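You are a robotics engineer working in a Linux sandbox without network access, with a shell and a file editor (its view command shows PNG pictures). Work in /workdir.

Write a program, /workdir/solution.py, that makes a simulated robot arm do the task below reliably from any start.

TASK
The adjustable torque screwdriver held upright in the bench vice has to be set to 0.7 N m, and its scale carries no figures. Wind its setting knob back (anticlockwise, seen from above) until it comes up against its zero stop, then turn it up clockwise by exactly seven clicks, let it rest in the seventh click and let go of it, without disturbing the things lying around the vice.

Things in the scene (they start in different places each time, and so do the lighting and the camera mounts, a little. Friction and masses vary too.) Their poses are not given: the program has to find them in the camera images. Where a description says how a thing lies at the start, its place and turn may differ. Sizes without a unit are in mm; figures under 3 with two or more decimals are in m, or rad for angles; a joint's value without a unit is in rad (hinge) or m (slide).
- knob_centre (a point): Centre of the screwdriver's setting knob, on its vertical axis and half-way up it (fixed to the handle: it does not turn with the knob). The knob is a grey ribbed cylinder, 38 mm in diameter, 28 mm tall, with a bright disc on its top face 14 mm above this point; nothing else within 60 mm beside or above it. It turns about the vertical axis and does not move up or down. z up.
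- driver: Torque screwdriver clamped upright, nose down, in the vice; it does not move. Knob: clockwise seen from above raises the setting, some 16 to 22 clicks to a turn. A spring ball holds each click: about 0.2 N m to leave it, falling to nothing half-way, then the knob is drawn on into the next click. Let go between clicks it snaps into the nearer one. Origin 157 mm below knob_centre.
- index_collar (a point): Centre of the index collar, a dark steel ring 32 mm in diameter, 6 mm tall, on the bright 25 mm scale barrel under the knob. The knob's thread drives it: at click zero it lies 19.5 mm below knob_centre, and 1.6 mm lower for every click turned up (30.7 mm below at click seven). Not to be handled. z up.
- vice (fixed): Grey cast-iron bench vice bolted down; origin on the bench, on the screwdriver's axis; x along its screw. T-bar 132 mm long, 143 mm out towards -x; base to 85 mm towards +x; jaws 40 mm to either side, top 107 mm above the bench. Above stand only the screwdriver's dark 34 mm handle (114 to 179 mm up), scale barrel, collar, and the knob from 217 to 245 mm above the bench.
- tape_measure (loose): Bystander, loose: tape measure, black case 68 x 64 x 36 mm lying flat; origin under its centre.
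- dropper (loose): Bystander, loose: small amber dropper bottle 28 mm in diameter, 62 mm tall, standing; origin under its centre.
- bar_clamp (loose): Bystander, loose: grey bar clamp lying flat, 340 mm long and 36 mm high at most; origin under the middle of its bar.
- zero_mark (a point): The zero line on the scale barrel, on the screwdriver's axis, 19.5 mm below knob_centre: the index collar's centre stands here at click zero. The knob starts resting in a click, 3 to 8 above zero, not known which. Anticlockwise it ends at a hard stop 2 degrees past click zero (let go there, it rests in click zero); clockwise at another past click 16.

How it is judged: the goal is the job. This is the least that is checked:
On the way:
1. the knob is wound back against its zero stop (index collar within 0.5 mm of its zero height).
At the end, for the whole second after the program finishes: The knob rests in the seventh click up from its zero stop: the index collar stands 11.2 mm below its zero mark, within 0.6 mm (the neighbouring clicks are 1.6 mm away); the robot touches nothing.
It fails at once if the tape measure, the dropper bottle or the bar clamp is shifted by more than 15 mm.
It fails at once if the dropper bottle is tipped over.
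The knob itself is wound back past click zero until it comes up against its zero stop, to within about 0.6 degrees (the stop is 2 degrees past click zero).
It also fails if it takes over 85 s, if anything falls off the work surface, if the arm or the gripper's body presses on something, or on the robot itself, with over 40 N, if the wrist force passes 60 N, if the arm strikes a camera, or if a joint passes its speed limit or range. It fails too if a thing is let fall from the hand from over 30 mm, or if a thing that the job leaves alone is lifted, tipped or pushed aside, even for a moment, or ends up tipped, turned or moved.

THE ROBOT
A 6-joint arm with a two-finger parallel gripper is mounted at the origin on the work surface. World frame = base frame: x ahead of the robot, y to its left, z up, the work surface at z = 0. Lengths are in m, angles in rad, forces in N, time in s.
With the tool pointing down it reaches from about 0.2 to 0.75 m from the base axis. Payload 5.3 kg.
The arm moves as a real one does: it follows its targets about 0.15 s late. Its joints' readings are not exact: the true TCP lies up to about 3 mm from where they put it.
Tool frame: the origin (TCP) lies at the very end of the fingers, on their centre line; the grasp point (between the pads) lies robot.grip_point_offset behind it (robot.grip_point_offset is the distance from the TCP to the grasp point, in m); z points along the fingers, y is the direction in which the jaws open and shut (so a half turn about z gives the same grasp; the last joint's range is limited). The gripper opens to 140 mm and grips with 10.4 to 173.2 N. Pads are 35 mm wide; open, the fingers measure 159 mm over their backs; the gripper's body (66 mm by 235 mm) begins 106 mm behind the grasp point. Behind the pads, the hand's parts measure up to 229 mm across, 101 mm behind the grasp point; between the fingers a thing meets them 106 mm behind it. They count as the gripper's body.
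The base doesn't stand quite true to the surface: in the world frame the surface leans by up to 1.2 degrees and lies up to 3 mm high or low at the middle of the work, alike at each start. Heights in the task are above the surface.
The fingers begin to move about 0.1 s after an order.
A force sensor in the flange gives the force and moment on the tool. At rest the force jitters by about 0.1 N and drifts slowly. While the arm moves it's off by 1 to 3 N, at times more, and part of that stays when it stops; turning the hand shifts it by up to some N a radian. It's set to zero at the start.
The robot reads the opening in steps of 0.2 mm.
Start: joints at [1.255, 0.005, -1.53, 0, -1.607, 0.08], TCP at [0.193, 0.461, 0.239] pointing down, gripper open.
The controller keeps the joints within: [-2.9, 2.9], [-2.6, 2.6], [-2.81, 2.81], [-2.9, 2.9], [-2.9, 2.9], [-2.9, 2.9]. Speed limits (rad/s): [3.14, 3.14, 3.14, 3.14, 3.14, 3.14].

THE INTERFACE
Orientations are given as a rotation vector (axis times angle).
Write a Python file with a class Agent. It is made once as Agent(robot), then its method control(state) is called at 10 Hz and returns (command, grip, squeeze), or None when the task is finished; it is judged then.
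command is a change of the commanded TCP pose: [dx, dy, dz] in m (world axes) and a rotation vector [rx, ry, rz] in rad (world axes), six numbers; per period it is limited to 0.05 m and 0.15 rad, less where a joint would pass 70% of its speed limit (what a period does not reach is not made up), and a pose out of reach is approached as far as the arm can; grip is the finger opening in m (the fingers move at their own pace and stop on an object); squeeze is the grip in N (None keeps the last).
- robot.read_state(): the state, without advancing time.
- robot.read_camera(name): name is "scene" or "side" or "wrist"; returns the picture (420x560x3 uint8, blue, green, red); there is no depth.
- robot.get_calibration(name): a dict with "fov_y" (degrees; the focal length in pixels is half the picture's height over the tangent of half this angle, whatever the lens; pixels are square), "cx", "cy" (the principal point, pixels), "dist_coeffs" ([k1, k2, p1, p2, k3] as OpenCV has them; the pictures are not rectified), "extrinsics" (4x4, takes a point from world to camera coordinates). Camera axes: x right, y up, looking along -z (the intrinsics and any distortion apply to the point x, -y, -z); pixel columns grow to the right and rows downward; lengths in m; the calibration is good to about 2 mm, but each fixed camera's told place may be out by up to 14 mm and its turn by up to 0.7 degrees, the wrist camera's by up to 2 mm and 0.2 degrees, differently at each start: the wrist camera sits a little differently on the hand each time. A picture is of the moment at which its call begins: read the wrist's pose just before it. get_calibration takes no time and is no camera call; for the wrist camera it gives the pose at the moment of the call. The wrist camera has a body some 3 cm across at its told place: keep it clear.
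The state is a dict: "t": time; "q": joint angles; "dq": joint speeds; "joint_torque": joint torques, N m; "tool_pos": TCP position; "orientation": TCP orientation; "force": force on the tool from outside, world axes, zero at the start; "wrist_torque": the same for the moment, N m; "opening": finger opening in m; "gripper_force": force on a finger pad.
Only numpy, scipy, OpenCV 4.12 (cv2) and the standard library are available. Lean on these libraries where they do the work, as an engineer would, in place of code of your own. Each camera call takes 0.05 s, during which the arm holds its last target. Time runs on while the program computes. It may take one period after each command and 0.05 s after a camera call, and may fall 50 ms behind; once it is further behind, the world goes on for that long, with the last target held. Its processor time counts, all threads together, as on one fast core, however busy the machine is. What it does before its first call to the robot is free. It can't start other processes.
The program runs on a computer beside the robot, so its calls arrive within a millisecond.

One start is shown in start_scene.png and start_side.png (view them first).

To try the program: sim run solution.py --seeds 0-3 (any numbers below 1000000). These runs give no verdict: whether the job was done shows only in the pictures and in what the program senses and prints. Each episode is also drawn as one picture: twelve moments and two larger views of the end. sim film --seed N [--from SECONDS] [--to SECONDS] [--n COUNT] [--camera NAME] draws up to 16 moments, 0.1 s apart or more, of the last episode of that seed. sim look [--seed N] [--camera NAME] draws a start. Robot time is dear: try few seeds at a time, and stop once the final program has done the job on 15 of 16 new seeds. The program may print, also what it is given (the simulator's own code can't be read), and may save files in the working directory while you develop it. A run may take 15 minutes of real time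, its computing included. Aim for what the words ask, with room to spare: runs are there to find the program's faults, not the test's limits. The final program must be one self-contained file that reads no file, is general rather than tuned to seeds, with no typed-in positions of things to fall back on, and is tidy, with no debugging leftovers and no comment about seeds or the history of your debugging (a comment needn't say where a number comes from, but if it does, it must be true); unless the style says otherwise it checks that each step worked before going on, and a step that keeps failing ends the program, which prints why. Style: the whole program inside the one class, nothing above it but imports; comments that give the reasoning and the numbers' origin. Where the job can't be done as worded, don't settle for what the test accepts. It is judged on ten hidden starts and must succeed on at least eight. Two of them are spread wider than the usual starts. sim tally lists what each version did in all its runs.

View /workdir/start_scene.png

View /workdir/start_side.png

```bash
cd /workdir; ls -la; sim --help; sim run --help; sim look --help; sim film --help; nproc; python3 -c "import matplotlib; print(matplotlib.__version__)"
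```

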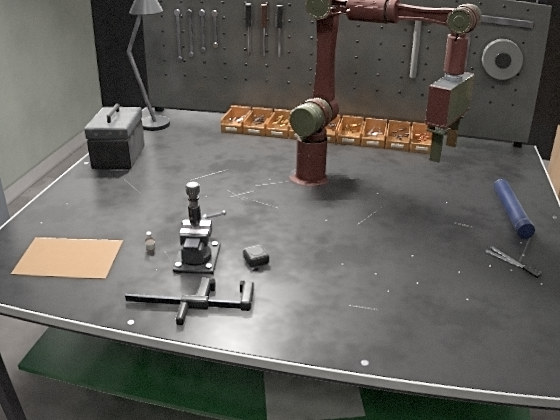

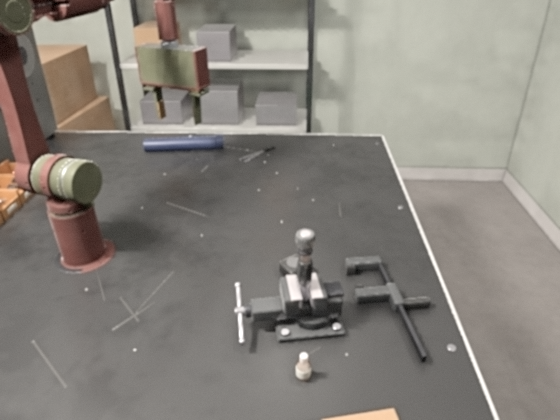

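```text
total 624
drwxr-xr-x  3 agent agent   4096 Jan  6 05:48 .
drwxr-xr-x 23 root  root    4096 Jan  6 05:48 ..
drwxr-xr-x  2 agent agent   4096 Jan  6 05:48 pics
-rw-r--r--  1 agent agent 340257 Jan  1  1970 start_scene.png
-rw-r--r--  1 agent agent 282083 Jan  1  1970 start_side.png
usage: sim [-h] {run,look,film,tally} ...

positional arguments:
  {run,look,film,tally}

options:
  -h, --help            show this help message and exit
usage: sim run [-h] [--seeds SEEDS] [--film] program

positional arguments:
  program

options:
  -h, --help     show this help message and exit
  --seeds SEEDS
  --film
usage: sim look [-h] [--seed SEED] [--camera CAMERA]

options:
  -h, --help       show this help message and exit
  --seed SEED
  --camera CAMERA
usage: sim film [-h] [--seed SEED] [--from START] [--to STOP] [--n N]
                [--camera CAMERA]

options:
  -h, --help       show this help message and exit
  --seed SEED
  --from START
  --to STOP
  --n N
  --camera CAMERA
4
Traceback (most recent call last):
  File "<string>", line 1, in <module>
    import matplotlib; print(matplotlib.__version__)
    ^^^^^^^^^^^^^^^^^
ModuleNotFoundError: No module named 'matplotlib'
```

```bash
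cd /workdir; for s in 1 2 3 4 5 6; do sim look --seed $s; done; sim look --seed 1 --camera wrist; ls pics
```

```text
picture: /workdir/pics/look_1.png
picture: /workdir/pics/look_2.png
picture: /workdir/pics/look_3.png
picture: /workdir/pics/look_4.png
picture: /workdir/pics/look_5.png
picture: /workdir/pics/look_6.png
picture: /workdir/pics/look_7.png
look_1.png
look_2.png
look_3.png
look_4.png
look_5.png
look_6.png
look_7.png
```

```bash
cd /workdir; python3 -c "
import cv2,numpy as np
I=[cv2.imread(f'pics/look_{i}.png') for i in range(1,8)]
print([i.shape for i in I])
cv2.imwrite('m.png',np.vstack([np.hstack(I[:3]),np.hstack(I[3:6])]))"
```

View /workdir/m.png

View /workdir/pics/look_7.png

```text
[(420, 560, 3), (420, 560, 3), (420, 560, 3), (420, 560, 3), (420, 560, 3), (420, 560, 3), (420, 560, 3)]
```

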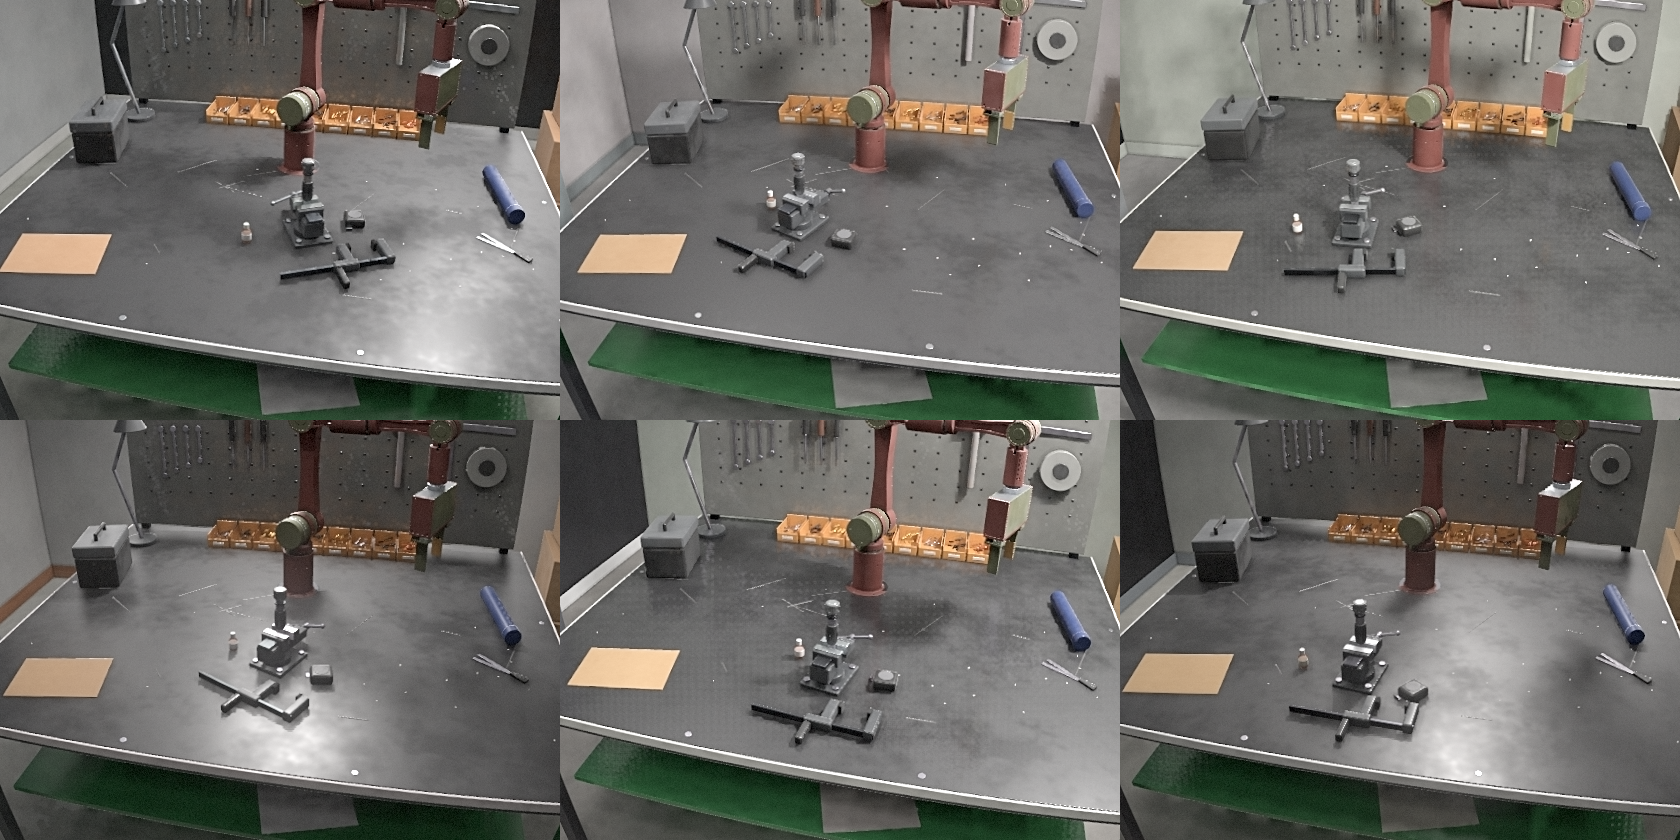

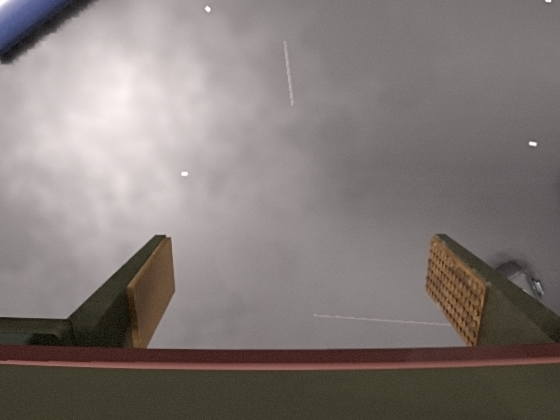

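```bash
cd /workdir; mkdir -p d; cat > probe.py <<'E'
import numpy as np, cv2, pickle, time
from scipy.spatial.transform import Rotation as R
class Agent:
    def __init__(s, robot):
        s.r=robot; s.g=s.run(); s.D=[]
    def snap(s,n):
        st=s.r.read_state(); c=s.r.get_calibration(n); s.D.append((n,st,c,s.r.read_camera(n)))
    def go(s,p,rot):
        while True:
            d=p-s.p; w=(rot*s.R.inv()).as_rotvec()
            k=max(np.linalg.norm(d)/.025,np.linalg.norm(w)/.1,1)
            s.p=s.p+d/k; s.R=R.from_rotvec(w/k)*s.R
            yield np.r_[d/k,w/k],.14,None
            if k==1: break
        for i in range(6): yield np.zeros(6),.14,None
    def run(s):
        st=s.r.read_state(); print(st, s.r.grip_point_offset)
        s.p=np.array(st['tool_pos']); s.R=R.from_rotvec(st['orientation']); print(s.R.as_matrix())
        for n in ('scene','side','wrist'):
            s.snap(n); print(n,s.D[-1][2], np.linalg.inv(s.D[-1][2]['extrinsics']))
        yield from s.go(s.p+[0,0,.15],s.R)
        yield from s.go(np.array([.42,-.05,.39]),R.from_euler('z',-1.255)*s.R)
        print(s.r.read_state())
        for n in ('scene','side','wrist'): s.snap(n)
        pickle.dump(s.D,open('d/p%d.pkl'%(int(s.D[0][3].sum())%100000),'wb'))
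    def control(s,st): return next(s.g,None)
E
sim run probe.py --seeds 1-2; ls d
```

```text
seed 1: ran (5.7 s)
  peaks (forces smoothed over 0.04 s; joint_speed as a share of its limit): {'wrist_N': 4.24, 'joint_speed': 0.23}
  printed:
    {'t': 0.0, 'q': array([ 1.25520925e+00,  5.60082529e-03, -1.53024775e+00,  1.71331550e-04,
           -1.60670257e+00,  8.02015170e-02]), 'dq': array([-3.84052934e-04, -3.33932576e-05, -6.29291519e-04, -2.62765338e-04,
            3.84881215e-04,  4.55859201e-04]), 'joint_torque': array([-4.60956852e-01, -3.22938313e+01,  2.84105577e+01, -2.30532912e+00,
            5.51396746e-02,  1.32616247e-02]), 'tool_pos': array([0.19260042, 0.46112715, 0.2380268 ]), 'orientation': array([ 2.61444430e+00,  1.74109150e+00, -1.34859662e-03]), 'force': array([0., 0., 0.]), 'wrist_torque': array([0.00582989, 0.00388637, 0.00219677]), 'gripper_force': 0.0, 'opening': 0.14020000000000002} 0.0115
    [[ 3.85530119e-01  9.22695137e-01 -4.60256411e-04]
     [ 9.22694743e-01 -3.85530382e-01 -8.58012264e-04]
     [-9.69126573e-04 -9.38866004e-05 -9.99999526e-01]]
    scene {'fov_y': 40.80545565542344, 'cx': 277.9671475600835, 'cy': 209.30730404818863, 'dist_coeffs': array([-0.2133472,  0.       ,  0.       ,  0.       ,  0.       ]), 'extrinsics': array([[-0.19150152,  0.98137918,  0.01490243,  0.07892917],
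           [-0.49323941, -0.10935304,  0.86299293,  0.17530776],
           [ 0.84855292,  0.15791399,  0.50499616, -2.1456729 ],
           [ 0.        ,  0.        ,  0.        ,  1.        ]])} [[-0.19150152 -0.49323941  0.84855292  1.92230075]
     [ 0.98137918 -0.10935304  0.15791399  0.28054276]
     [ 0.01490243  0.86299293  0.50499616  0.93109098]
     [ 0.          0.          0.          1.        ]]
    side {'fov_y': 50.52195148316291, 'cx': 284.6301048111845, 'cy': 202.02296787976317, 'dist_coeffs': array([-0.04577871,  0.        ,  0.        ,  0.        ,  0.        ]), 'extrinsics': array([[ 0.99905552,  0.00198035, -0.04340666, -0.58088252],
           [ 0.03619719,  0.51470388,  0.85660357, -0.15399325],
           [ 0.02403795, -0.85736573,  0.51414607, -1.21804778],
           [ 0.        ,  0.        ,  0.        ,  1.        ]])} [[ 0.99905552  0.03619719  0.02403795  0.61518738]
     [ 0.00198035  0.51470388 -0.85736573 -0.96390115]
     [-0.04340666  0.85660357  0.51414607  0.73295148]
     [ 0.          0.          0.          1.        ]]
    wrist {'fov_y': 54.53008878125951, 'cx': 275.9346946693286, 'cy': 208.40349356549132, 'dist_coeffs': array([-0.07719565,  0.        ,  0.        ,  0.        ,  0.        ]), 'extrinsics': array([[ 9.23198734e-01, -3.84321940e-01,  8.61954950e-04,
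             1.16570031e-02],
           [ 3.70113365e-01,  8.88458923e-01, -2.71397934e-01,
            -4.46289589e-01],
           [ 1.03538369e-01,  2.50873250e-01,  9.62466840e-01,
            -5.89907830e-01],
           [ 0.00000000e+00,  0.00000000e+00,  0.00000000e+00,
             1.00000000e+00]])} [[ 9.23198734e-01  3.70113365e-01  1.03538369e-01  2.15494106e-01]
     [-3.84321940e-01  8.88458923e-01  2.50873250e-01  5.48982105e-01]
     [ 8.61954950e-04 -2.71397934e-01  9.62466840e-01  4.46634605e-01]
     [ 0.00000000e+00  0.00000000e+00  0.00000000e+00  1.00000000e+00]]
    {'t': 4.25, 'q': array([-2.25654006e-02, -1.12743937e-01, -1.32902904e+00,  1.56451054e-04,
           -1.92603375e+00,  5.71485011e-02]), 'dq': array([-2.83139562e-03,  2.66945297e-03, -6.15597079e-05,  3.08230617e-04,
            5.69128850e-03, -3.12776675e-04]), 'joint_torque': array([-7.97465755, -4.90226999, 37.66814628, -2.84296312,  4.26713323,
           -0.75402495]), 'tool_pos': array([ 0.41969873, -0.04945954,  0.39055104]), 'orientation': array([-3.13896683e+00,  1.25090481e-01,  1.14448389e-03]), 'force': array([-5.75100114,  0.53532593, -0.5557986 ]), 'wrist_torque': array([-0.0055837 ,  0.04239479, -0.02263225]), 'gripper_force': 0.0, 'opening': 0.14}
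seed 2: ran (5.7 s)
  peaks (forces smoothed over 0.04 s; joint_speed as a share of its limit): {'wrist_N': 4.24, 'joint_speed': 0.23}
  printed:
    {'t': 0.0, 'q': array([ 1.25521408e+00,  5.60094817e-03, -1.53024544e+00,  1.74570249e-04,
           -1.60670648e+00,  8.02043972e-02]), 'dq': array([-4.77104881e-04, -4.99273808e-04,  4.82413801e-04,  3.75156175e-05,
            2.33201258e-05, -7.43894254e-04]), 'joint_torque': array([-4.63996998e-01, -3.23063973e+01,  2.84029450e+01, -2.30773036e+00,
            4.06803259e-02, -1.02822911e-02]), 'tool_pos': array([0.19259665, 0.46112782, 0.23802771]), 'orientation': array([ 2.61444373e+00,  1.74109502e+00, -1.35386301e-03]), 'force': array([0., 0., 0.]), 'wrist_torque': array([-8.94953995e-05,  8.46955398e-04,  6.38683520e-04]), 'gripper_force': 0.0, 'opening': 0.14020000000000002} 0.0115
    [[ 3.85528209e-01  9.22695933e-01 -4.63862790e-04]
     [ 9.22695538e-01 -3.85528476e-01 -8.58644818e-04]
     [-9.71100396e-04 -9.69723276e-05 -9.99999524e-01]]
    scene {'fov_y': 40.80545565542344, 'cx': 277.9671475600835, 'cy': 209.30730404818863, 'dist_coeffs': array([-0.2133472,  0.       ,  0.       ,  0.       ,  0.       ]), 'extrinsics': array([[-0.2082591 ,  0.97802085, -0.01016706,  0.10696306],
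           [-0.5026003 , -0.09809427,  0.85893565,  0.1821264 ],
           [ 0.83905964,  0.18399113,  0.51198259, -2.16834323],
           [ 0.        ,  0.        ,  0.        ,  1.        ]])} [[-0.2082591  -0.5026003   0.83905964  1.93318211]
     [ 0.97802085 -0.09809427  0.18399113  0.31220939]
     [-0.01016706  0.85893565  0.51198259  0.95480663]
     [ 0.          0.          0.          1.        ]]
    side {'fov_y': 50.52195148316291, 'cx': 284.6301048111845, 'cy': 202.02296787976317, 'dist_coeffs': array([-0.04577871,  0.        ,  0.        ,  0.        ,  0.        ]), 'extrinsics': array([[ 9.99926523e-01,  1.21132540e-02,  4.67033992e-04,
            -6.02794188e-01],
           [-6.84405543e-03,  5.32326231e-01,  8.46511632e-01,
            -1.27486431e-01],
           [ 1.00053960e-02, -8.46452629e-01,  5.32370021e-01,
            -1.21710351e+00],
           [ 0.00000000e+00,  0.00000000e+00,  0.00000000e+00,
             1.00000000e+00]])} [[ 9.99926523e-01 -6.84405543e-03  1.00053960e-02  6.14054974e-01]
     [ 1.21132540e-02  5.32326231e-01 -8.46452629e-01 -9.55054298e-01]
     [ 4.67033992e-04  8.46511632e-01  5.32370021e-01  7.56149694e-01]
     [ 0.00000000e+00  0.00000000e+00  0.00000000e+00  1.00000000e+00]]
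    wrist {'fov_y': 54.53008878125951, 'cx': 275.9346946693286, 'cy': 208.40349356549132, 'dist_coeffs': array([-0.07719565,  0.        ,  0.        ,  0.        ,  0.        ]), 'extrinsics': array([[ 9.23198734e-01, -3.84321940e-01,  8.61954950e-04,
             1.16579693e-02],
           [ 3.70113365e-01,  8.88458923e-01, -2.71397934e-01,
            -4.46295813e-01],
           [ 1.03538369e-01,  2.50873250e-01,  9.62466840e-01,
            -5.89904080e-01],
           [ 0.00000000e+00,  0.00000000e+00,  0.00000000e+00,
             1.00000000e+00]])} [[ 9.23198734e-01  3.70113365e-01  1.03538369e-01  2.15495129e-01]
     [-3.84321940e-01  8.88458923e-01  2.50873250e-01  5.48987065e-01]
     [ 8.61954950e-04 -2.71397934e-01  9.62466840e-01  4.46629305e-01]
     [ 0.00000000e+00  0.00000000e+00  0.00000000e+00  1.00000000e+00]]
    {'t': 4.25, 'q': array([-2.25689214e-02, -1.12732504e-01, -1.32903099e+00,  1.51922622e-04,
           -1.92602662e+00,  5.71384315e-02]), 'dq': array([-0.00264763,  0.00218526,  0.00162896, -0.00015471,  0.00371804,
            0.00022251]), 'joint_torque': array([-7.95493678, -4.91826306, 37.64659676, -2.85628248,  4.25616886,
           -0.75792439]), 'tool_pos': array([ 0.41970257, -0.04946293,  0.39054556]), 'orientation': array([-3.13897148e+00,  1.25082848e-01,  1.15418077e-03]), 'force': array([-1.84382155, -1.08914352,  0.26730481]), 'wrist_torque': array([-0.01058303, -0.00767456, -0.02494268]), 'gripper_force': 0.0, 'opening': 0.14}
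seed 1 drawn, picture: /workdir/pics/film_2_1.png
seed 2 drawn, picture: /workdir/pics/film_2_2.png
2 run
p51160.pkl
p7980.pkl
```

```bash
cd /workdir; python3 -c "
import cv2,numpy as np,pickle,glob
rows=[]
for f in glob.glob('d/p*.pkl'):
    D=pickle.load(open(f,'rb')); rows.append(np.hstack([D[1][3],D[4][3],D[5][3]]))
cv2.imwrite('m.png',np.vstack(rows))"
```

View /workdir/m.png

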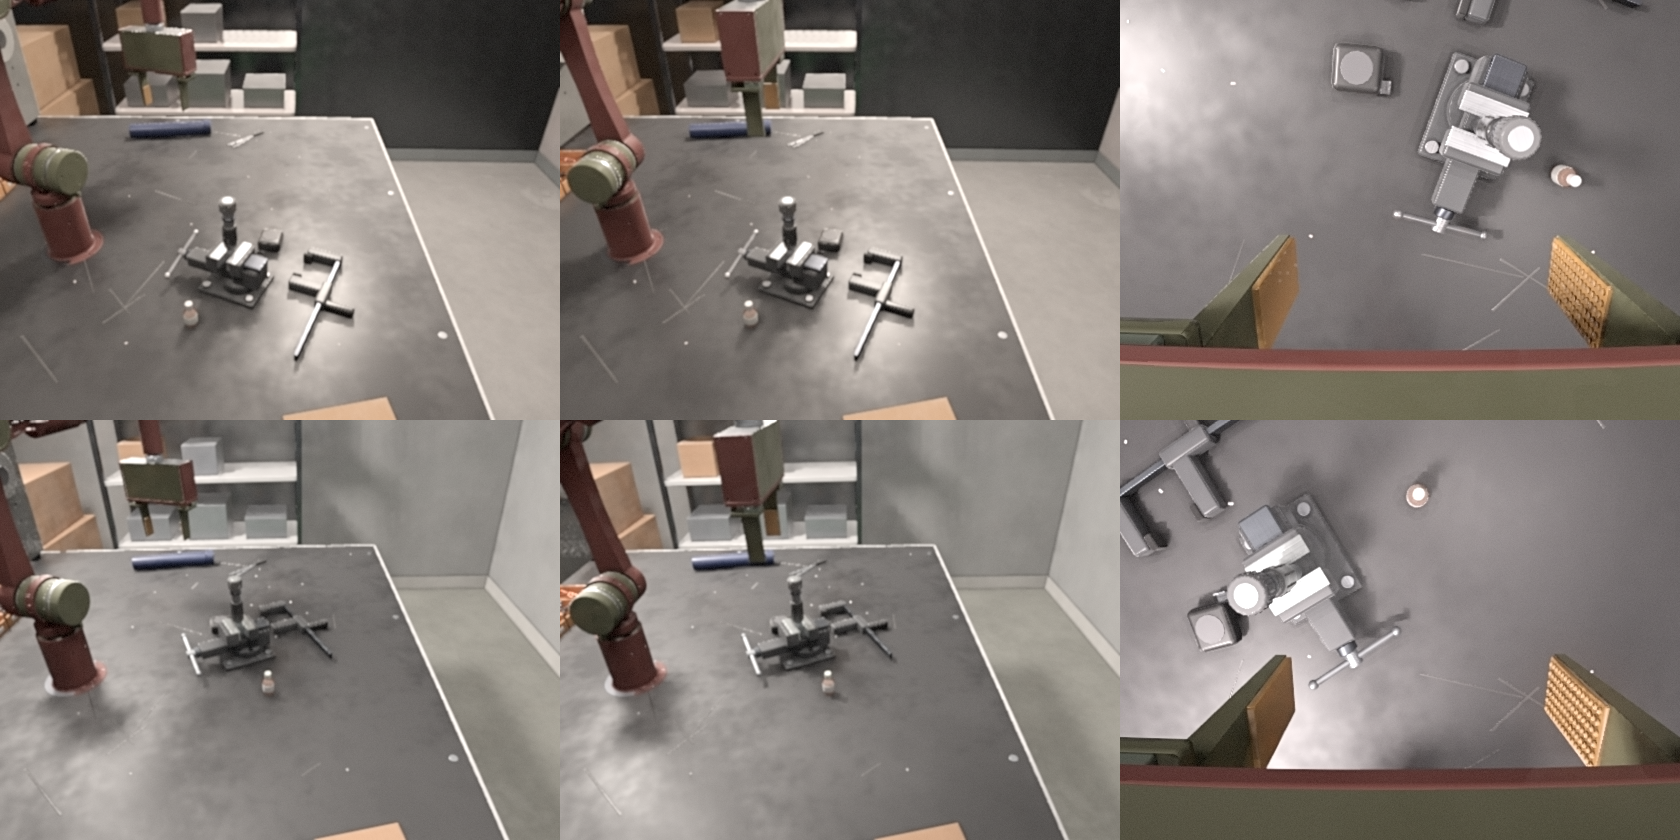

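```bash
cd /workdir; python3 -c "
import cv2,numpy as np,pickle,glob
out=[]
for f in glob.glob('d/p*.pkl'):
    n,st,c,im=pickle.load(open(f,'rb'))[5]
    E=np.diag([1,-1,-1,1.])@c['extrinsics']; fl=210/np.tan(np.radians(c['fov_y']/2)); K=np.array([[fl,0,c['cx']],[0,fl,c['cy']],[0,0,1]])
    uv=(401,137) if len(out)==0 else (126,175)
    r=np.r_[cv2.undistortPoints(np.array([[uv]],float),K,c['dist_coeffs']).ravel(),1]; T=np.linalg.inv(E); d=T[:3,:3]@r; p=T[:3,3]+d*(.245-T[2,3])/d[2]; print(p)
    g=np.arange(-200,200)*.0002; X,Y=np.meshgrid(p[0]+g,p[1]+g); P=np.c_[X.ravel(),Y.ravel(),np.full(X.size,.245)]
    u=cv2.projectPoints(P,cv2.Rodrigues(E[:3,:3])[0],E[:3,3],K,c['dist_coeffs'])[0].reshape(400,400,2).astype('f4')
    o=cv2.remap(im,u,None,cv2.INTER_CUBIC); out.append(o); print(o[200,200::8,1])
cv2.imwrite('m.png',np.hstack(out))"
```

View /workdir/m.png

```text
[ 0.46671581 -0.14988367  0.245     ]
[252 251 250 250 250 253 230 171 175 175 156 113 234 242 245 129 131 140
 142 124 105  89 117 116  78]
[0.45238172 0.0944077  0.245     ]
[255 255 255 255 255 255 255 232 194 197 196 126 124 147 153 152 152 150
 150 150 150 152 148 147 145]
```

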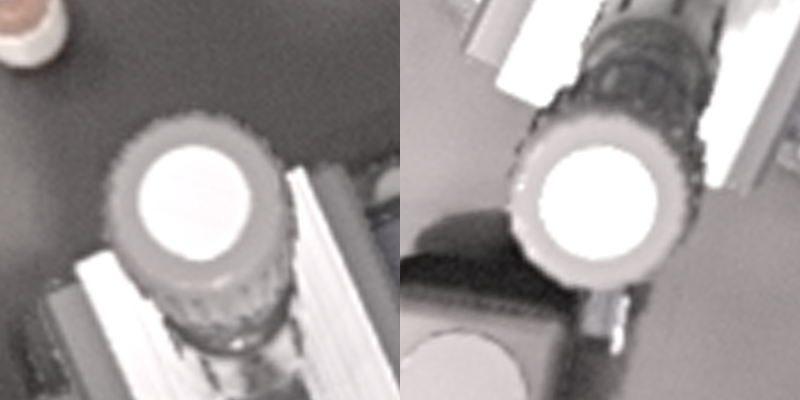

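```bash
cd /workdir; cat > solution.py <<'E'
import cv2
import numpy as np
from scipy.ndimage import map_coordinates
from scipy.optimize import least_squares
from scipy.spatial.transform import Rotation


class Agent:
    PERIOD = 0.1
    TOP = 0.245
    DISC_R = 0.0115
    OPEN = 0.14

    class Failure(Exception):
        pass

    def __init__(self, robot):
        self.robot = robot
        self.state = robot.read_state()
        self.pos = np.array(self.state["tool_pos"], float)
        self.rot = Rotation.from_rotvec(self.state["orientation"])
        self.grip, self.squeeze = self.OPEN, 30.0
        self.steps = self.job()

    def control(self, state):
        self.state = state
        try:
            return next(self.steps, None)
        except self.Failure as why:
            print("Stopped:", why)
            return None

    # ---- motion
    @staticmethod
    def down(yaw):
        return Rotation.from_euler("xz", [np.pi, yaw])

    def command(self, shift=(0, 0, 0), turn=(0, 0, 0)):
        self.pos = self.pos + shift
        self.rot = Rotation.from_rotvec(turn) * self.rot
        return np.r_[shift, turn], self.grip, self.squeeze

    def wait(self, seconds):
        for _ in range(round(seconds / self.PERIOD)):
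            yield self.command()

    def move(self, pos, rot, speed=0.25, settle=0.4):
        shift, turn = pos - self.pos, (rot * self.rot.inv()).as_rotvec()
        seconds = np.pi / 2 * max(np.linalg.norm(shift) / speed, np.linalg.norm(turn) / 1.3, 0.15)
        share = (1 - np.cos(np.linspace(0, np.pi, int(np.ceil(seconds / self.PERIOD)) + 1))) / 2
        for part in np.diff(share):
            yield self.command(shift * part, turn * part)
        yield from self.wait(settle)

    # ---- vision
    def look(self):
        cal = self.robot.get_calibration("wrist")
        image = self.robot.read_camera("wrist")
        f = image.shape[0] / 2 / np.tan(np.radians(cal["fov_y"]) / 2)
        return {"grey": cv2.cvtColor(image, cv2.COLOR_BGR2GRAY).astype(np.float32),
                "K": np.array([[f, 0, cal["cx"]], [0, f, cal["cy"]], [0, 0, 1]]),
                "dist": np.array(cal["dist_coeffs"], float),
                "E": np.diag([1.0, -1, -1, 1]) @ cal["extrinsics"]}

    @staticmethod
    def plan_view(view, centre, half, pixel):
        n = round(half / pixel)
        corner = np.asarray(centre) - [n * pixel, n * pixel, 0]
        E = view["E"]
        to_ray = np.c_[E[:3, :2] * pixel, E[:3, :3] @ corner + E[:3, 3]]
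        u, v = cv2.initUndistortRectifyMap(view["K"], view["dist"], np.linalg.inv(to_ray), np.eye(3),
                                           (2 * n + 1, 2 * n + 1), cv2.CV_32FC1)
        return cv2.remap(view["grey"], u, v, cv2.INTER_LINEAR), corner

    def fit_disc(self, view, guess):
        pixel = 0.00025
        plan, corner = self.plan_view(view, guess, 0.02, pixel)
        plan = cv2.GaussianBlur(plan, (0, 0), 2)
        angle = np.linspace(0, 2 * np.pi, 72, endpoint=False)
        spokes = np.c_[np.cos(angle), np.sin(angle)]
        radii = np.arange(0.008, 0.015, 0.0001)
        points = guess[:2] + spokes[:, None] * radii[:, None]
        index = (points - corner[:2]) / pixel
        profile = map_coordinates(plan, [index[..., 1], index[..., 0]], order=1)
        edge = points[np.arange(len(angle)), np.gradient(profile, axis=1).argmin(axis=1)]
        fit = least_squares(lambda c: np.linalg.norm(edge - c[:2], axis=1) - c[2],
                            np.r_[guess[:2], self.DISC_R], loss="soft_l1", f_scale=0.0002)
        if np.mean(np.abs(fit.fun) < 0.0007) < 0.75 or abs(fit.x[2] - self.DISC_R) > 0.0018:
            return None
        return np.r_[fit.x[:2], guess[2]]

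    def find_discs(self, view, centre, half):
        pixel, n = 0.001, 16
        plan, corner = self.plan_view(view, centre, half, pixel)
        radius = np.hypot(*np.mgrid[-n:n + 1, -n:n + 1]) * pixel
        kernel = np.clip((self.DISC_R - radius) / pixel + 0.5, 0, 1).astype(np.float32)
        mask = (radius <= n * pixel).astype(np.float32)
        kernel = (kernel - np.average(kernel, weights=mask)) * mask
        total = cv2.filter2D(plan, -1, mask)
        spread = cv2.filter2D(plan * plan, -1, mask) - total ** 2 / mask.sum()
        score = cv2.filter2D(plan, -1, kernel / np.linalg.norm(kernel)) / np.sqrt(spread + 25 * mask.sum())
        discs = []
        for _ in range(5):
            _, best, _, (col, row) = cv2.minMaxLoc(score)
            if best < 0.6:
                break
            cv2.circle(score, (col, row), n, 0, -1)
            disc = self.fit_disc(view, corner + [col * pixel, row * pixel, 0])
            if disc is not None:
                discs.append(disc)
        return discs

    @staticmethod
    def eye(view):
        return np.linalg.inv(view["E"])[:3, 3]

    def search(self):
        yield from self.move(np.r_[self.pos[:2], 0.45], self.rot)
        seen = []
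        for reach, bearings in ((0.48, np.linspace(0.6, -0.9, 7)), (0.6, np.linspace(-0.9, 0.9, 8))):
            for bearing in bearings:
                yield from self.move(np.array([reach * np.cos(bearing), reach * np.sin(bearing), 0.45]),
                                     self.down(bearing), speed=0.35, settle=0.3)
                view = self.look()
                discs = self.find_discs(view, np.r_[self.pos[:2], self.TOP], 0.28)
                for disc in discs:
                    if any(np.linalg.norm(disc - other) < 0.008 for other in seen):
                        return disc
                seen += discs
        raise self.Failure("the knob was not found")

    def pinpoint(self, top):
        bearing = np.arctan2(top[1], top[0])
        rays = []
        for height, turn in ((0.10, 0), (0.045, np.pi / 2), (0.045, 0), (0.045, -np.pi / 2)):
            yield from self.move(top + [0, 0, height], self.down(bearing + turn), settle=0.5)
            view = self.look()
            discs = self.find_discs(view, top, 0.035)
            if not discs:
                raise self.Failure("the knob's disc was lost in the close view")
            rays.append((self.eye(view), discs[0]))
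        def miss(p):
            return np.concatenate([(e + (d - e) * (p[2] - e[2]) / (d[2] - e[2]) - p)[:2] for e, d in rays])
        fit = least_squares(miss, top)
        print("top", top, fit.x, np.round(fit.fun * 1000, 2))
        return fit.x

    def job(self):
        top = yield from self.search()
        top = yield from self.pinpoint(top)
E
cat > dev1.py <<'E'

import pickle
Base=Agent
class Agent(Base):
    def __init__(s,r):
        s.L=[];s.V=[];s.phase='go';super().__init__(r)
    def look(s):
        v=super().look(); s.V.append(v); return v
    def find_discs(s,*a):
        d=super().find_discs(*a); print(round(s.state['t'],1),np.round(d,4).tolist()); return d
    def control(s,st):
        c=super().control(st); s.L.append(dict(st,phase=s.phase,cp=s.pos.copy(),cr=s.rot.as_rotvec()))
        if c is None: pickle.dump((s.L,s.V),open('d/r%d.pkl'%(int(s.V[0]['grey'].sum())%100000),'wb')); print('log',int(s.V[0]['grey'].sum())%100000)
        return c
    def job(s):
        top = yield from s.search()
        top = yield from s.pinpoint(top)
        s.grip=.07
        yield from s.move(np.r_[top[:2],(top[2]+s.TOP)/2-.023],s.rot,speed=.08,settle=.8)
        s.phase='zero'; yield from s.wait(.5)
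        f0=s.state['force']; m0=s.state['wrist_torque']
        s.phase='grip'; s.grip=0.; yield from s.wait(1.5)
        s.look()
        s.phase='back'; n=0
        for i in range(200):
            if abs(s.state['wrist_torque'][2]-m0[2])>.45 or np.linalg.norm(s.state['force']-f0)>30: break
            yield s.command(turn=(0,0,np.radians(1.2)))
        s.phase='stop'; yield from s.wait(.6); s.look()
        s.phase='up'
        for i in range(130):
            if np.linalg.norm(s.state['force']-f0)>35: break
            yield s.command(turn=(0,0,-np.radians(1.2)))
        s.phase='end'; yield from s.wait(.6); s.look(); s.grip=.08; yield from s.wait(1)
        yield from s.move(s.pos+[0,0,.06],s.rot)
E
cat solution.py dev1.py > t.py; sim run t.py --seeds 1
cat > plot.py <<'E'
import sys,pickle,numpy as np,cv2
from scipy.spatial.transform import Rotation as R
def panel(x,ys,w=1500,h=260,name=''):
    im=np.full((h,w,3),255,'u1'); lo=min(np.min(y) for y in ys);hi=max(np.max(y) for y in ys)+1e-9
    xs=x if isinstance(x,list) else [x]*len(ys); x0=min(map(np.min,xs));x1=max(map(np.max,xs))
    X=lambda v:(v-x0)/(x1-x0)*(w-70)+60; Y=lambda v:h-20-(v-lo)/(hi-lo)*(h-35)
    for v in np.linspace(lo,hi,5): cv2.putText(im,'%.2f'%v,(0,int(Y(v))),0,.4,(0,0,0))
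    for v in np.linspace(x0,x1,12): cv2.putText(im,'%.1f'%v,(int(X(v))-15,h-4),0,.4,(0,0,0))
    cv2.line(im,(60,int(Y(0))),(w,int(Y(0))),(180,)*3); cv2.putText(im,name,(80,14),0,.5,(0,0,0))
    for x,y,c in zip(xs,ys,[(0,0,220),(0,150,0),(220,0,0),(0,0,0)]):
        P=np.c_[X(x),Y(y)].astype('i4'); cv2.polylines(im,[P],False,c,1,16)
        for p in P: cv2.circle(im,tuple(map(int,p)),2,c,-1)
    return im
def yaw(rv):
    M=R.from_rotvec(rv).as_matrix(); return np.degrees(np.unwrap(np.arctan2(M[:,1,0],M[:,0,0])))
if __name__=='__main__':
    L,V=pickle.load(open('d/r%s.pkl'%sys.argv[1],'rb')); L=[l for l in L if l['phase']!='go']
    g=lambda k:np.array([l[k] for l in L]); t=g('t'); y=yaw(g('orientation')); ph=g('phase'); M=g('wrist_torque')
    cv2.imwrite('m.png',np.vstack([panel(t,list(g('force').T),name='F'),panel(t,list(M.T),name='M'),panel(t,[g('opening')*1000,g('gripper_force')],h=150,name='open,gf'),
      panel(t,[yaw(g('cr'))-y],h=150,name='lag'),panel([y[ph==p] for p in('back','stop','up')if (ph==p).any()],[M[ph==p,2] for p in('back','stop','up')if (ph==p).any()],h=400,name='Mz/yaw')]))
E
```

```text
seed 1: ran (42.8 s)
  peaks (forces smoothed over 0.04 s; joint_speed as a share of its limit): {'wrist_N': 13.91, 'joint_speed': 0.41}
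  printed:
    3.4 []
    4.3 [[0.4518, 0.0915, 0.245]]
    5.3 [[0.4513, 0.0934, 0.245]]
    6.7 [[0.452, 0.0927, 0.245]]
    9.1 [[0.455, 0.0927, 0.245]]
    11.6 [[0.4522, 0.0928, 0.245]]
    14.0 [[0.4521, 0.0955, 0.245]]
    top [0.45125958 0.09341018 0.245     ] [0.45356787 0.09370156 0.25007889] [-0.13 -0.46  0.71  0.68  0.29 -0.25 -0.86  0.03]
    log 81748
seed 1 drawn, picture: /workdir/pics/film_3_1.png
1 run
```

```bash
cd /workdir; python3 plot.py 81748
```

View /workdir/m.png

View /workdir/pics/film_3_1.png

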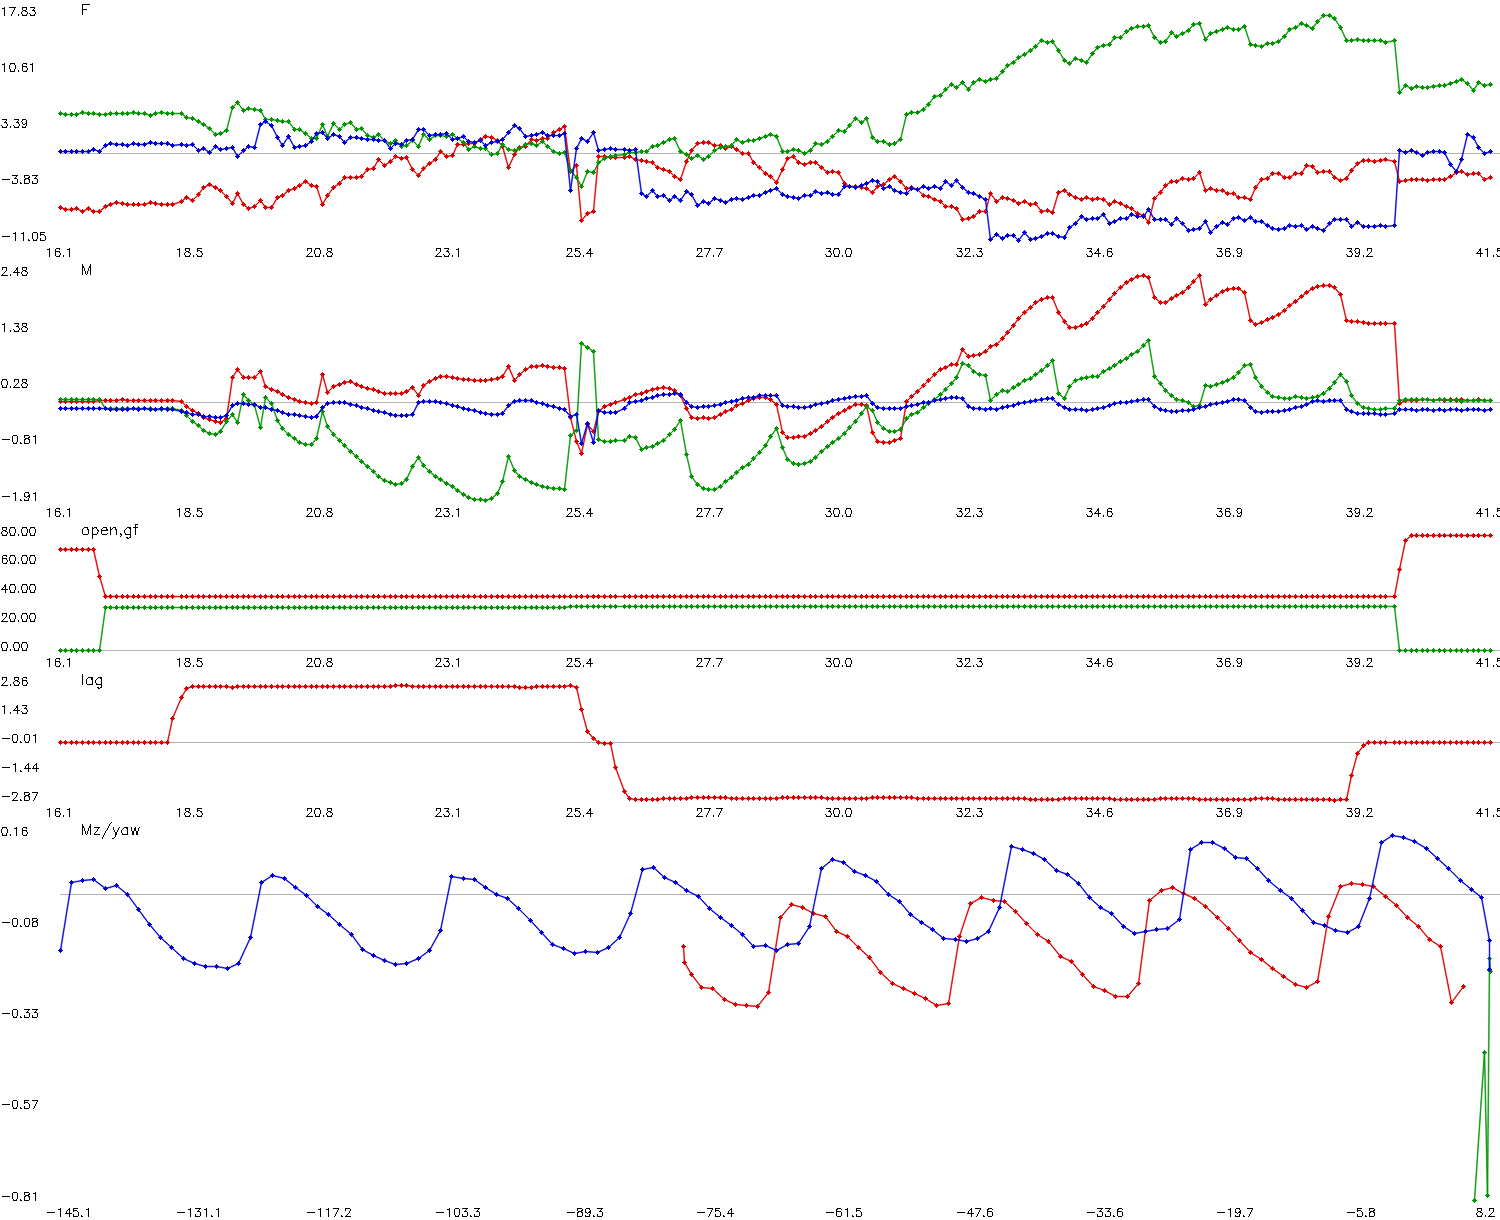

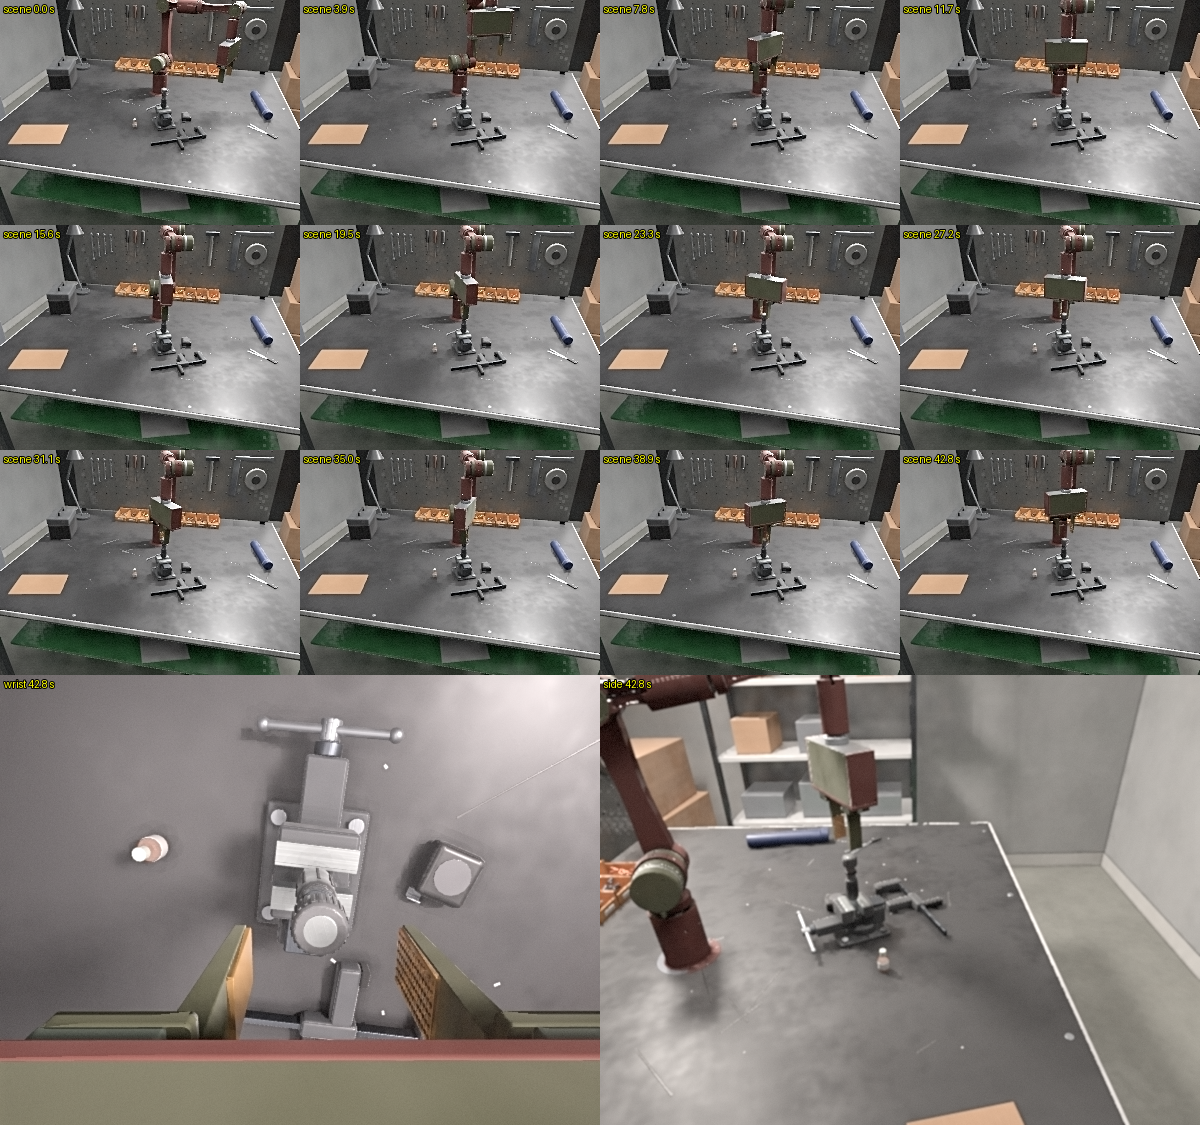

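```bash
cd /workdir; python3 -c "
from plot import *
np.set_printoptions(precision=3,suppress=True,linewidth=170)
L,V=pickle.load(open('d/r81748.pkl','rb'))
for l in L:
  if 24.2<l['t']<28 or 17.9<l['t']<19.5: print(round(l['t'],2),l['phase'],yaw([l['orientation']]),l['wrist_torque'],l['force'],l['opening'],round(l['gripper_force'],1),(l['tool_pos']-l['cp'])*1000,l['joint_torque'][5].round(3))
cv2.imwrite('m.png',np.vstack([np.hstack([v['grey'] for v in V[i:i+3]]) for i in (0,4,7)]))
"
```

View /workdir/m.png

```text
17.95 grip [-78.302] [ 0.037 -0.14  -0.134] [-6.48   5.312  1.338] 0.0374 29.9 [0.222 0.165 0.549] -0.88
18.05 grip [-78.302] [ 0.038 -0.135 -0.141] [-6.445  5.221  1.383] 0.0374 29.9 [0.224 0.163 0.549] -0.906
18.15 back [-78.302] [ 0.031 -0.133 -0.138] [-6.454  5.201  1.108] 0.0374 29.9 [0.223 0.161 0.549] -0.923
18.3 back [-78.157] [ 0.013 -0.166 -0.179] [-6.088  5.23   1.2  ] 0.0374 29.9 [0.223 0.158 0.552] -0.953
18.4 back [-77.368] [-0.08  -0.266 -0.212] [-5.561  4.689  1.102] 0.0374 29.9 [0.231 0.149 0.551] -0.952
18.5 back [-76.277] [-0.163 -0.376 -0.245] [-5.973  4.539  1.186] 0.0374 29.9 [0.239 0.145 0.551] -0.966
18.6 back [-75.102] [-0.233 -0.466 -0.249] [-5.172  4.157  0.496] 0.0374 29.9 [0.246 0.136 0.551] -0.99
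18.7 back [-73.906] [-0.295 -0.55  -0.277] [-4.257  3.732  0.726] 0.0374 29.9 [0.25  0.134 0.552] -1.012
18.8 back [-72.706] [-0.336 -0.608 -0.29 ] [-3.988  3.309  0.141] 0.0374 29.9 [0.254 0.123 0.555] -1.026
18.9 back [-71.505] [-0.387 -0.627 -0.294] [-4.313  2.451  0.944] 0.0374 29.9 [0.255 0.122 0.552] -1.041
19.0 back [-70.301] [-0.403 -0.574 -0.296] [-4.65   2.574  0.566] 0.0374 29.9 [0.25  0.122 0.552] -1.038
19.1 back [-69.094] [-0.311 -0.388 -0.258] [-5.497  2.988  0.732] 0.0374 29.9 [0.239 0.128 0.553] -1.008
19.2 back [-67.86] [ 0.475 -0.239 -0.06 ] [-6.306  6.021  0.853] 0.0374 29.9 [0.225 0.202 0.541] -0.778
19.3 back [-66.67] [ 0.641 -0.403 -0.025] [-5.082  6.618 -0.291] 0.0374 29.9 [0.236 0.212 0.544] -0.773
19.4 back [-65.478] [ 0.489  0.141 -0.034] [-6.502  5.61   0.496] 0.0374 29.9 [0.274 0.22  0.535] -0.767
24.3 back [-6.661] [ 0.545 -1.459  0.03 ] [0.773 0.633 3.3  ] 0.0374 29.8 [0.305 0.569 0.517] -0.783
24.4 back [-5.461] [ 0.635 -1.522  0.028] [0.941 1.268 2.275] 0.0374 29.8 [0.308 0.573 0.514] -0.772
24.5 back [-4.262] [ 0.693 -1.571  0.022] [1.835 1.318 2.328] 0.0374 29.8 [0.314 0.577 0.515] -0.804
24.6 back [-3.063] [ 0.699 -1.604 -0.005] [1.667 1.039 2.475] 0.0374 29.8 [0.311 0.578 0.513] -0.823
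24.7 back [-1.867] [ 0.708 -1.641 -0.027] [1.949 1.651 2.706] 0.0374 29.8 [0.314 0.574 0.512] -0.834
24.8 back [-0.671] [ 0.691 -1.665 -0.06 ] [2.012 0.952 2.425] 0.0374 29.8 [0.322 0.574 0.518] -0.849
24.9 back [0.525] [ 0.67  -1.694 -0.085] [2.7   0.345 2.349] 0.0374 29.8 [0.318 0.573 0.515] -0.889
25.0 back [1.72] [ 0.667 -1.692 -0.119] [3.104 0.076 2.342] 0.0374 29.8 [0.319 0.568 0.515] -0.921
25.1 back [2.916] [ 0.652 -1.705 -0.137] [3.492 0.193 2.607] 0.0374 29.8 [0.325 0.569 0.522] -0.98
25.2 back [4.037] [-0.302 -0.644 -0.284] [-2.21  -2.079 -4.726] 0.0374 30.0 [0.175 0.501 0.409] -1.512
25.3 back [5.35] [-0.774 -0.559 -0.243] [-1.455 -3.016  0.689] 0.0374 30.0 [0.103 0.434 0.319] -0.813
25.4 stop [6.478] [-0.998  1.153 -0.809] [-8.525 -4.197  2.033] 0.0374 30.0 [-0.017  0.412  0.299] -1.469
25.5 stop [7.575] [-0.439  1.064 -0.417] [-7.66  -2.198  1.598] 0.0374 30.0 [0.009 0.382 0.302] -1.006
25.6 stop [7.927] [-0.574  0.987 -0.796] [-7.427 -2.389  2.725] 0.0374 30.0 [0.001 0.391 0.289] -1.562
25.7 stop [8.106] [-0.193 -0.73  -0.169] [-0.334 -1.152  0.435] 0.0374 30.0 [0.111 0.402 0.296] -0.887
25.8 stop [8.172] [-0.091 -0.78  -0.202] [-0.365 -0.614  0.612] 0.0374 30.0 [0.121 0.393 0.299] -0.76
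25.9 stop [8.171] [-0.046 -0.764 -0.2  ] [-0.481 -0.394  0.73 ] 0.0374 30.0 [0.117 0.393 0.3  ] -0.59
26.0 up [8.17] [ 0.001 -0.755 -0.198] [-0.473 -0.235  0.62 ] 0.0374 30.0 [0.119 0.391 0.296] -0.387
26.15 up [8.144] [ 0.049 -0.743 -0.12 ] [-0.524 -0.061  0.506] 0.0374 30.0 [0.12  0.387 0.299] 0.976
26.25 up [7.3] [ 0.097 -0.681 -0.008] [-0.379  0.179  0.382] 0.0374 30.0 [0.116 0.392 0.299] 0.857
26.35 up [6.163] [ 0.147 -0.698  0.014] [-0.728  0.213  0.537] 0.0374 30.0 [0.118 0.402 0.299] 0.88
26.45 up [4.958] [ 0.158 -0.927  0.038] [-0.901  0.343 -5.069] 0.0374 30.0 [0.102 0.407 0.353] 0.906
26.55 up [3.744] [ 0.212 -0.893  0.068] [-0.918  0.248 -5.483] 0.0374 30.0 [0.099 0.412 0.361] 0.951
26.65 up [2.531] [ 0.247 -0.874  0.096] [-1.082  0.916 -4.688] 0.0374 30.0 [0.096 0.416 0.364] 0.964
26.75 up [1.321] [ 0.274 -0.812  0.122] [-1.783  1.02  -5.53 ] 0.0374 30.0 [0.09  0.421 0.365] 0.994
26.85 up [0.113] [ 0.276 -0.742  0.142] [-2.059  1.431 -5.275] 0.0374 30.0 [0.084 0.425 0.37 ] 1.019
26.95 up [-1.093] [ 0.265 -0.633  0.152] [-2.247  1.865 -5.977] 0.0374 30.0 [0.078 0.424 0.367] 1.034
27.05 up [-2.298] [ 0.233 -0.529  0.158] [-2.877  1.998 -5.428] 0.0374 30.0 [0.063 0.421 0.367] 1.054
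27.15 up [-3.506] [ 0.127 -0.364  0.139] [-3.253  0.371 -6.008] 0.0374 30.0 [0.054 0.406 0.372] 1.034
27.25 up [-4.726] [-0.123 -1.027 -0.009] [-0.997 -0.12  -4.79 ] 0.0374 30.0 [0.04  0.359 0.368] 0.874
27.35 up [-5.94] [-0.294 -1.457 -0.085] [ 0.465 -0.582 -5.264] 0.0374 30.0 [0.058 0.343 0.37 ] 0.794
27.45 up [-7.143] [-0.313 -1.615 -0.099] [ 1.341 -0.228 -6.681] 0.0374 30.0 [0.071 0.345 0.369] 0.778
27.55 up [-8.344] [-0.303 -1.694 -0.094] [ 1.527 -0.723 -6.136] 0.0374 30.0 [0.077 0.342 0.372] 0.789
27.65 up [-9.544] [-0.312 -1.713 -0.082] [ 1.51  -0.354 -6.365] 0.0374 30.0 [0.079 0.348 0.369] 0.782
27.75 up [-10.742] [-0.292 -1.706 -0.074] [ 1.106  0.422 -5.674] 0.0374 30.0 [0.078 0.346 0.368] 0.8
27.85 up [-11.939] [-0.236 -1.648 -0.041] [ 1.131  0.841 -5.922] 0.0374 30.0 [0.073 0.355 0.369] 0.829
27.95 up [-13.136] [-0.189 -1.556 -0.009] [ 0.65   0.897 -6.297] 0.0374 30.0 [0.066 0.358 0.366] 0.854
[ WARN:0@0.350] global loadsave.cpp:1063 imwrite_ Unsupported depth image for selected encoder is fallbacked to CV_8U.
```

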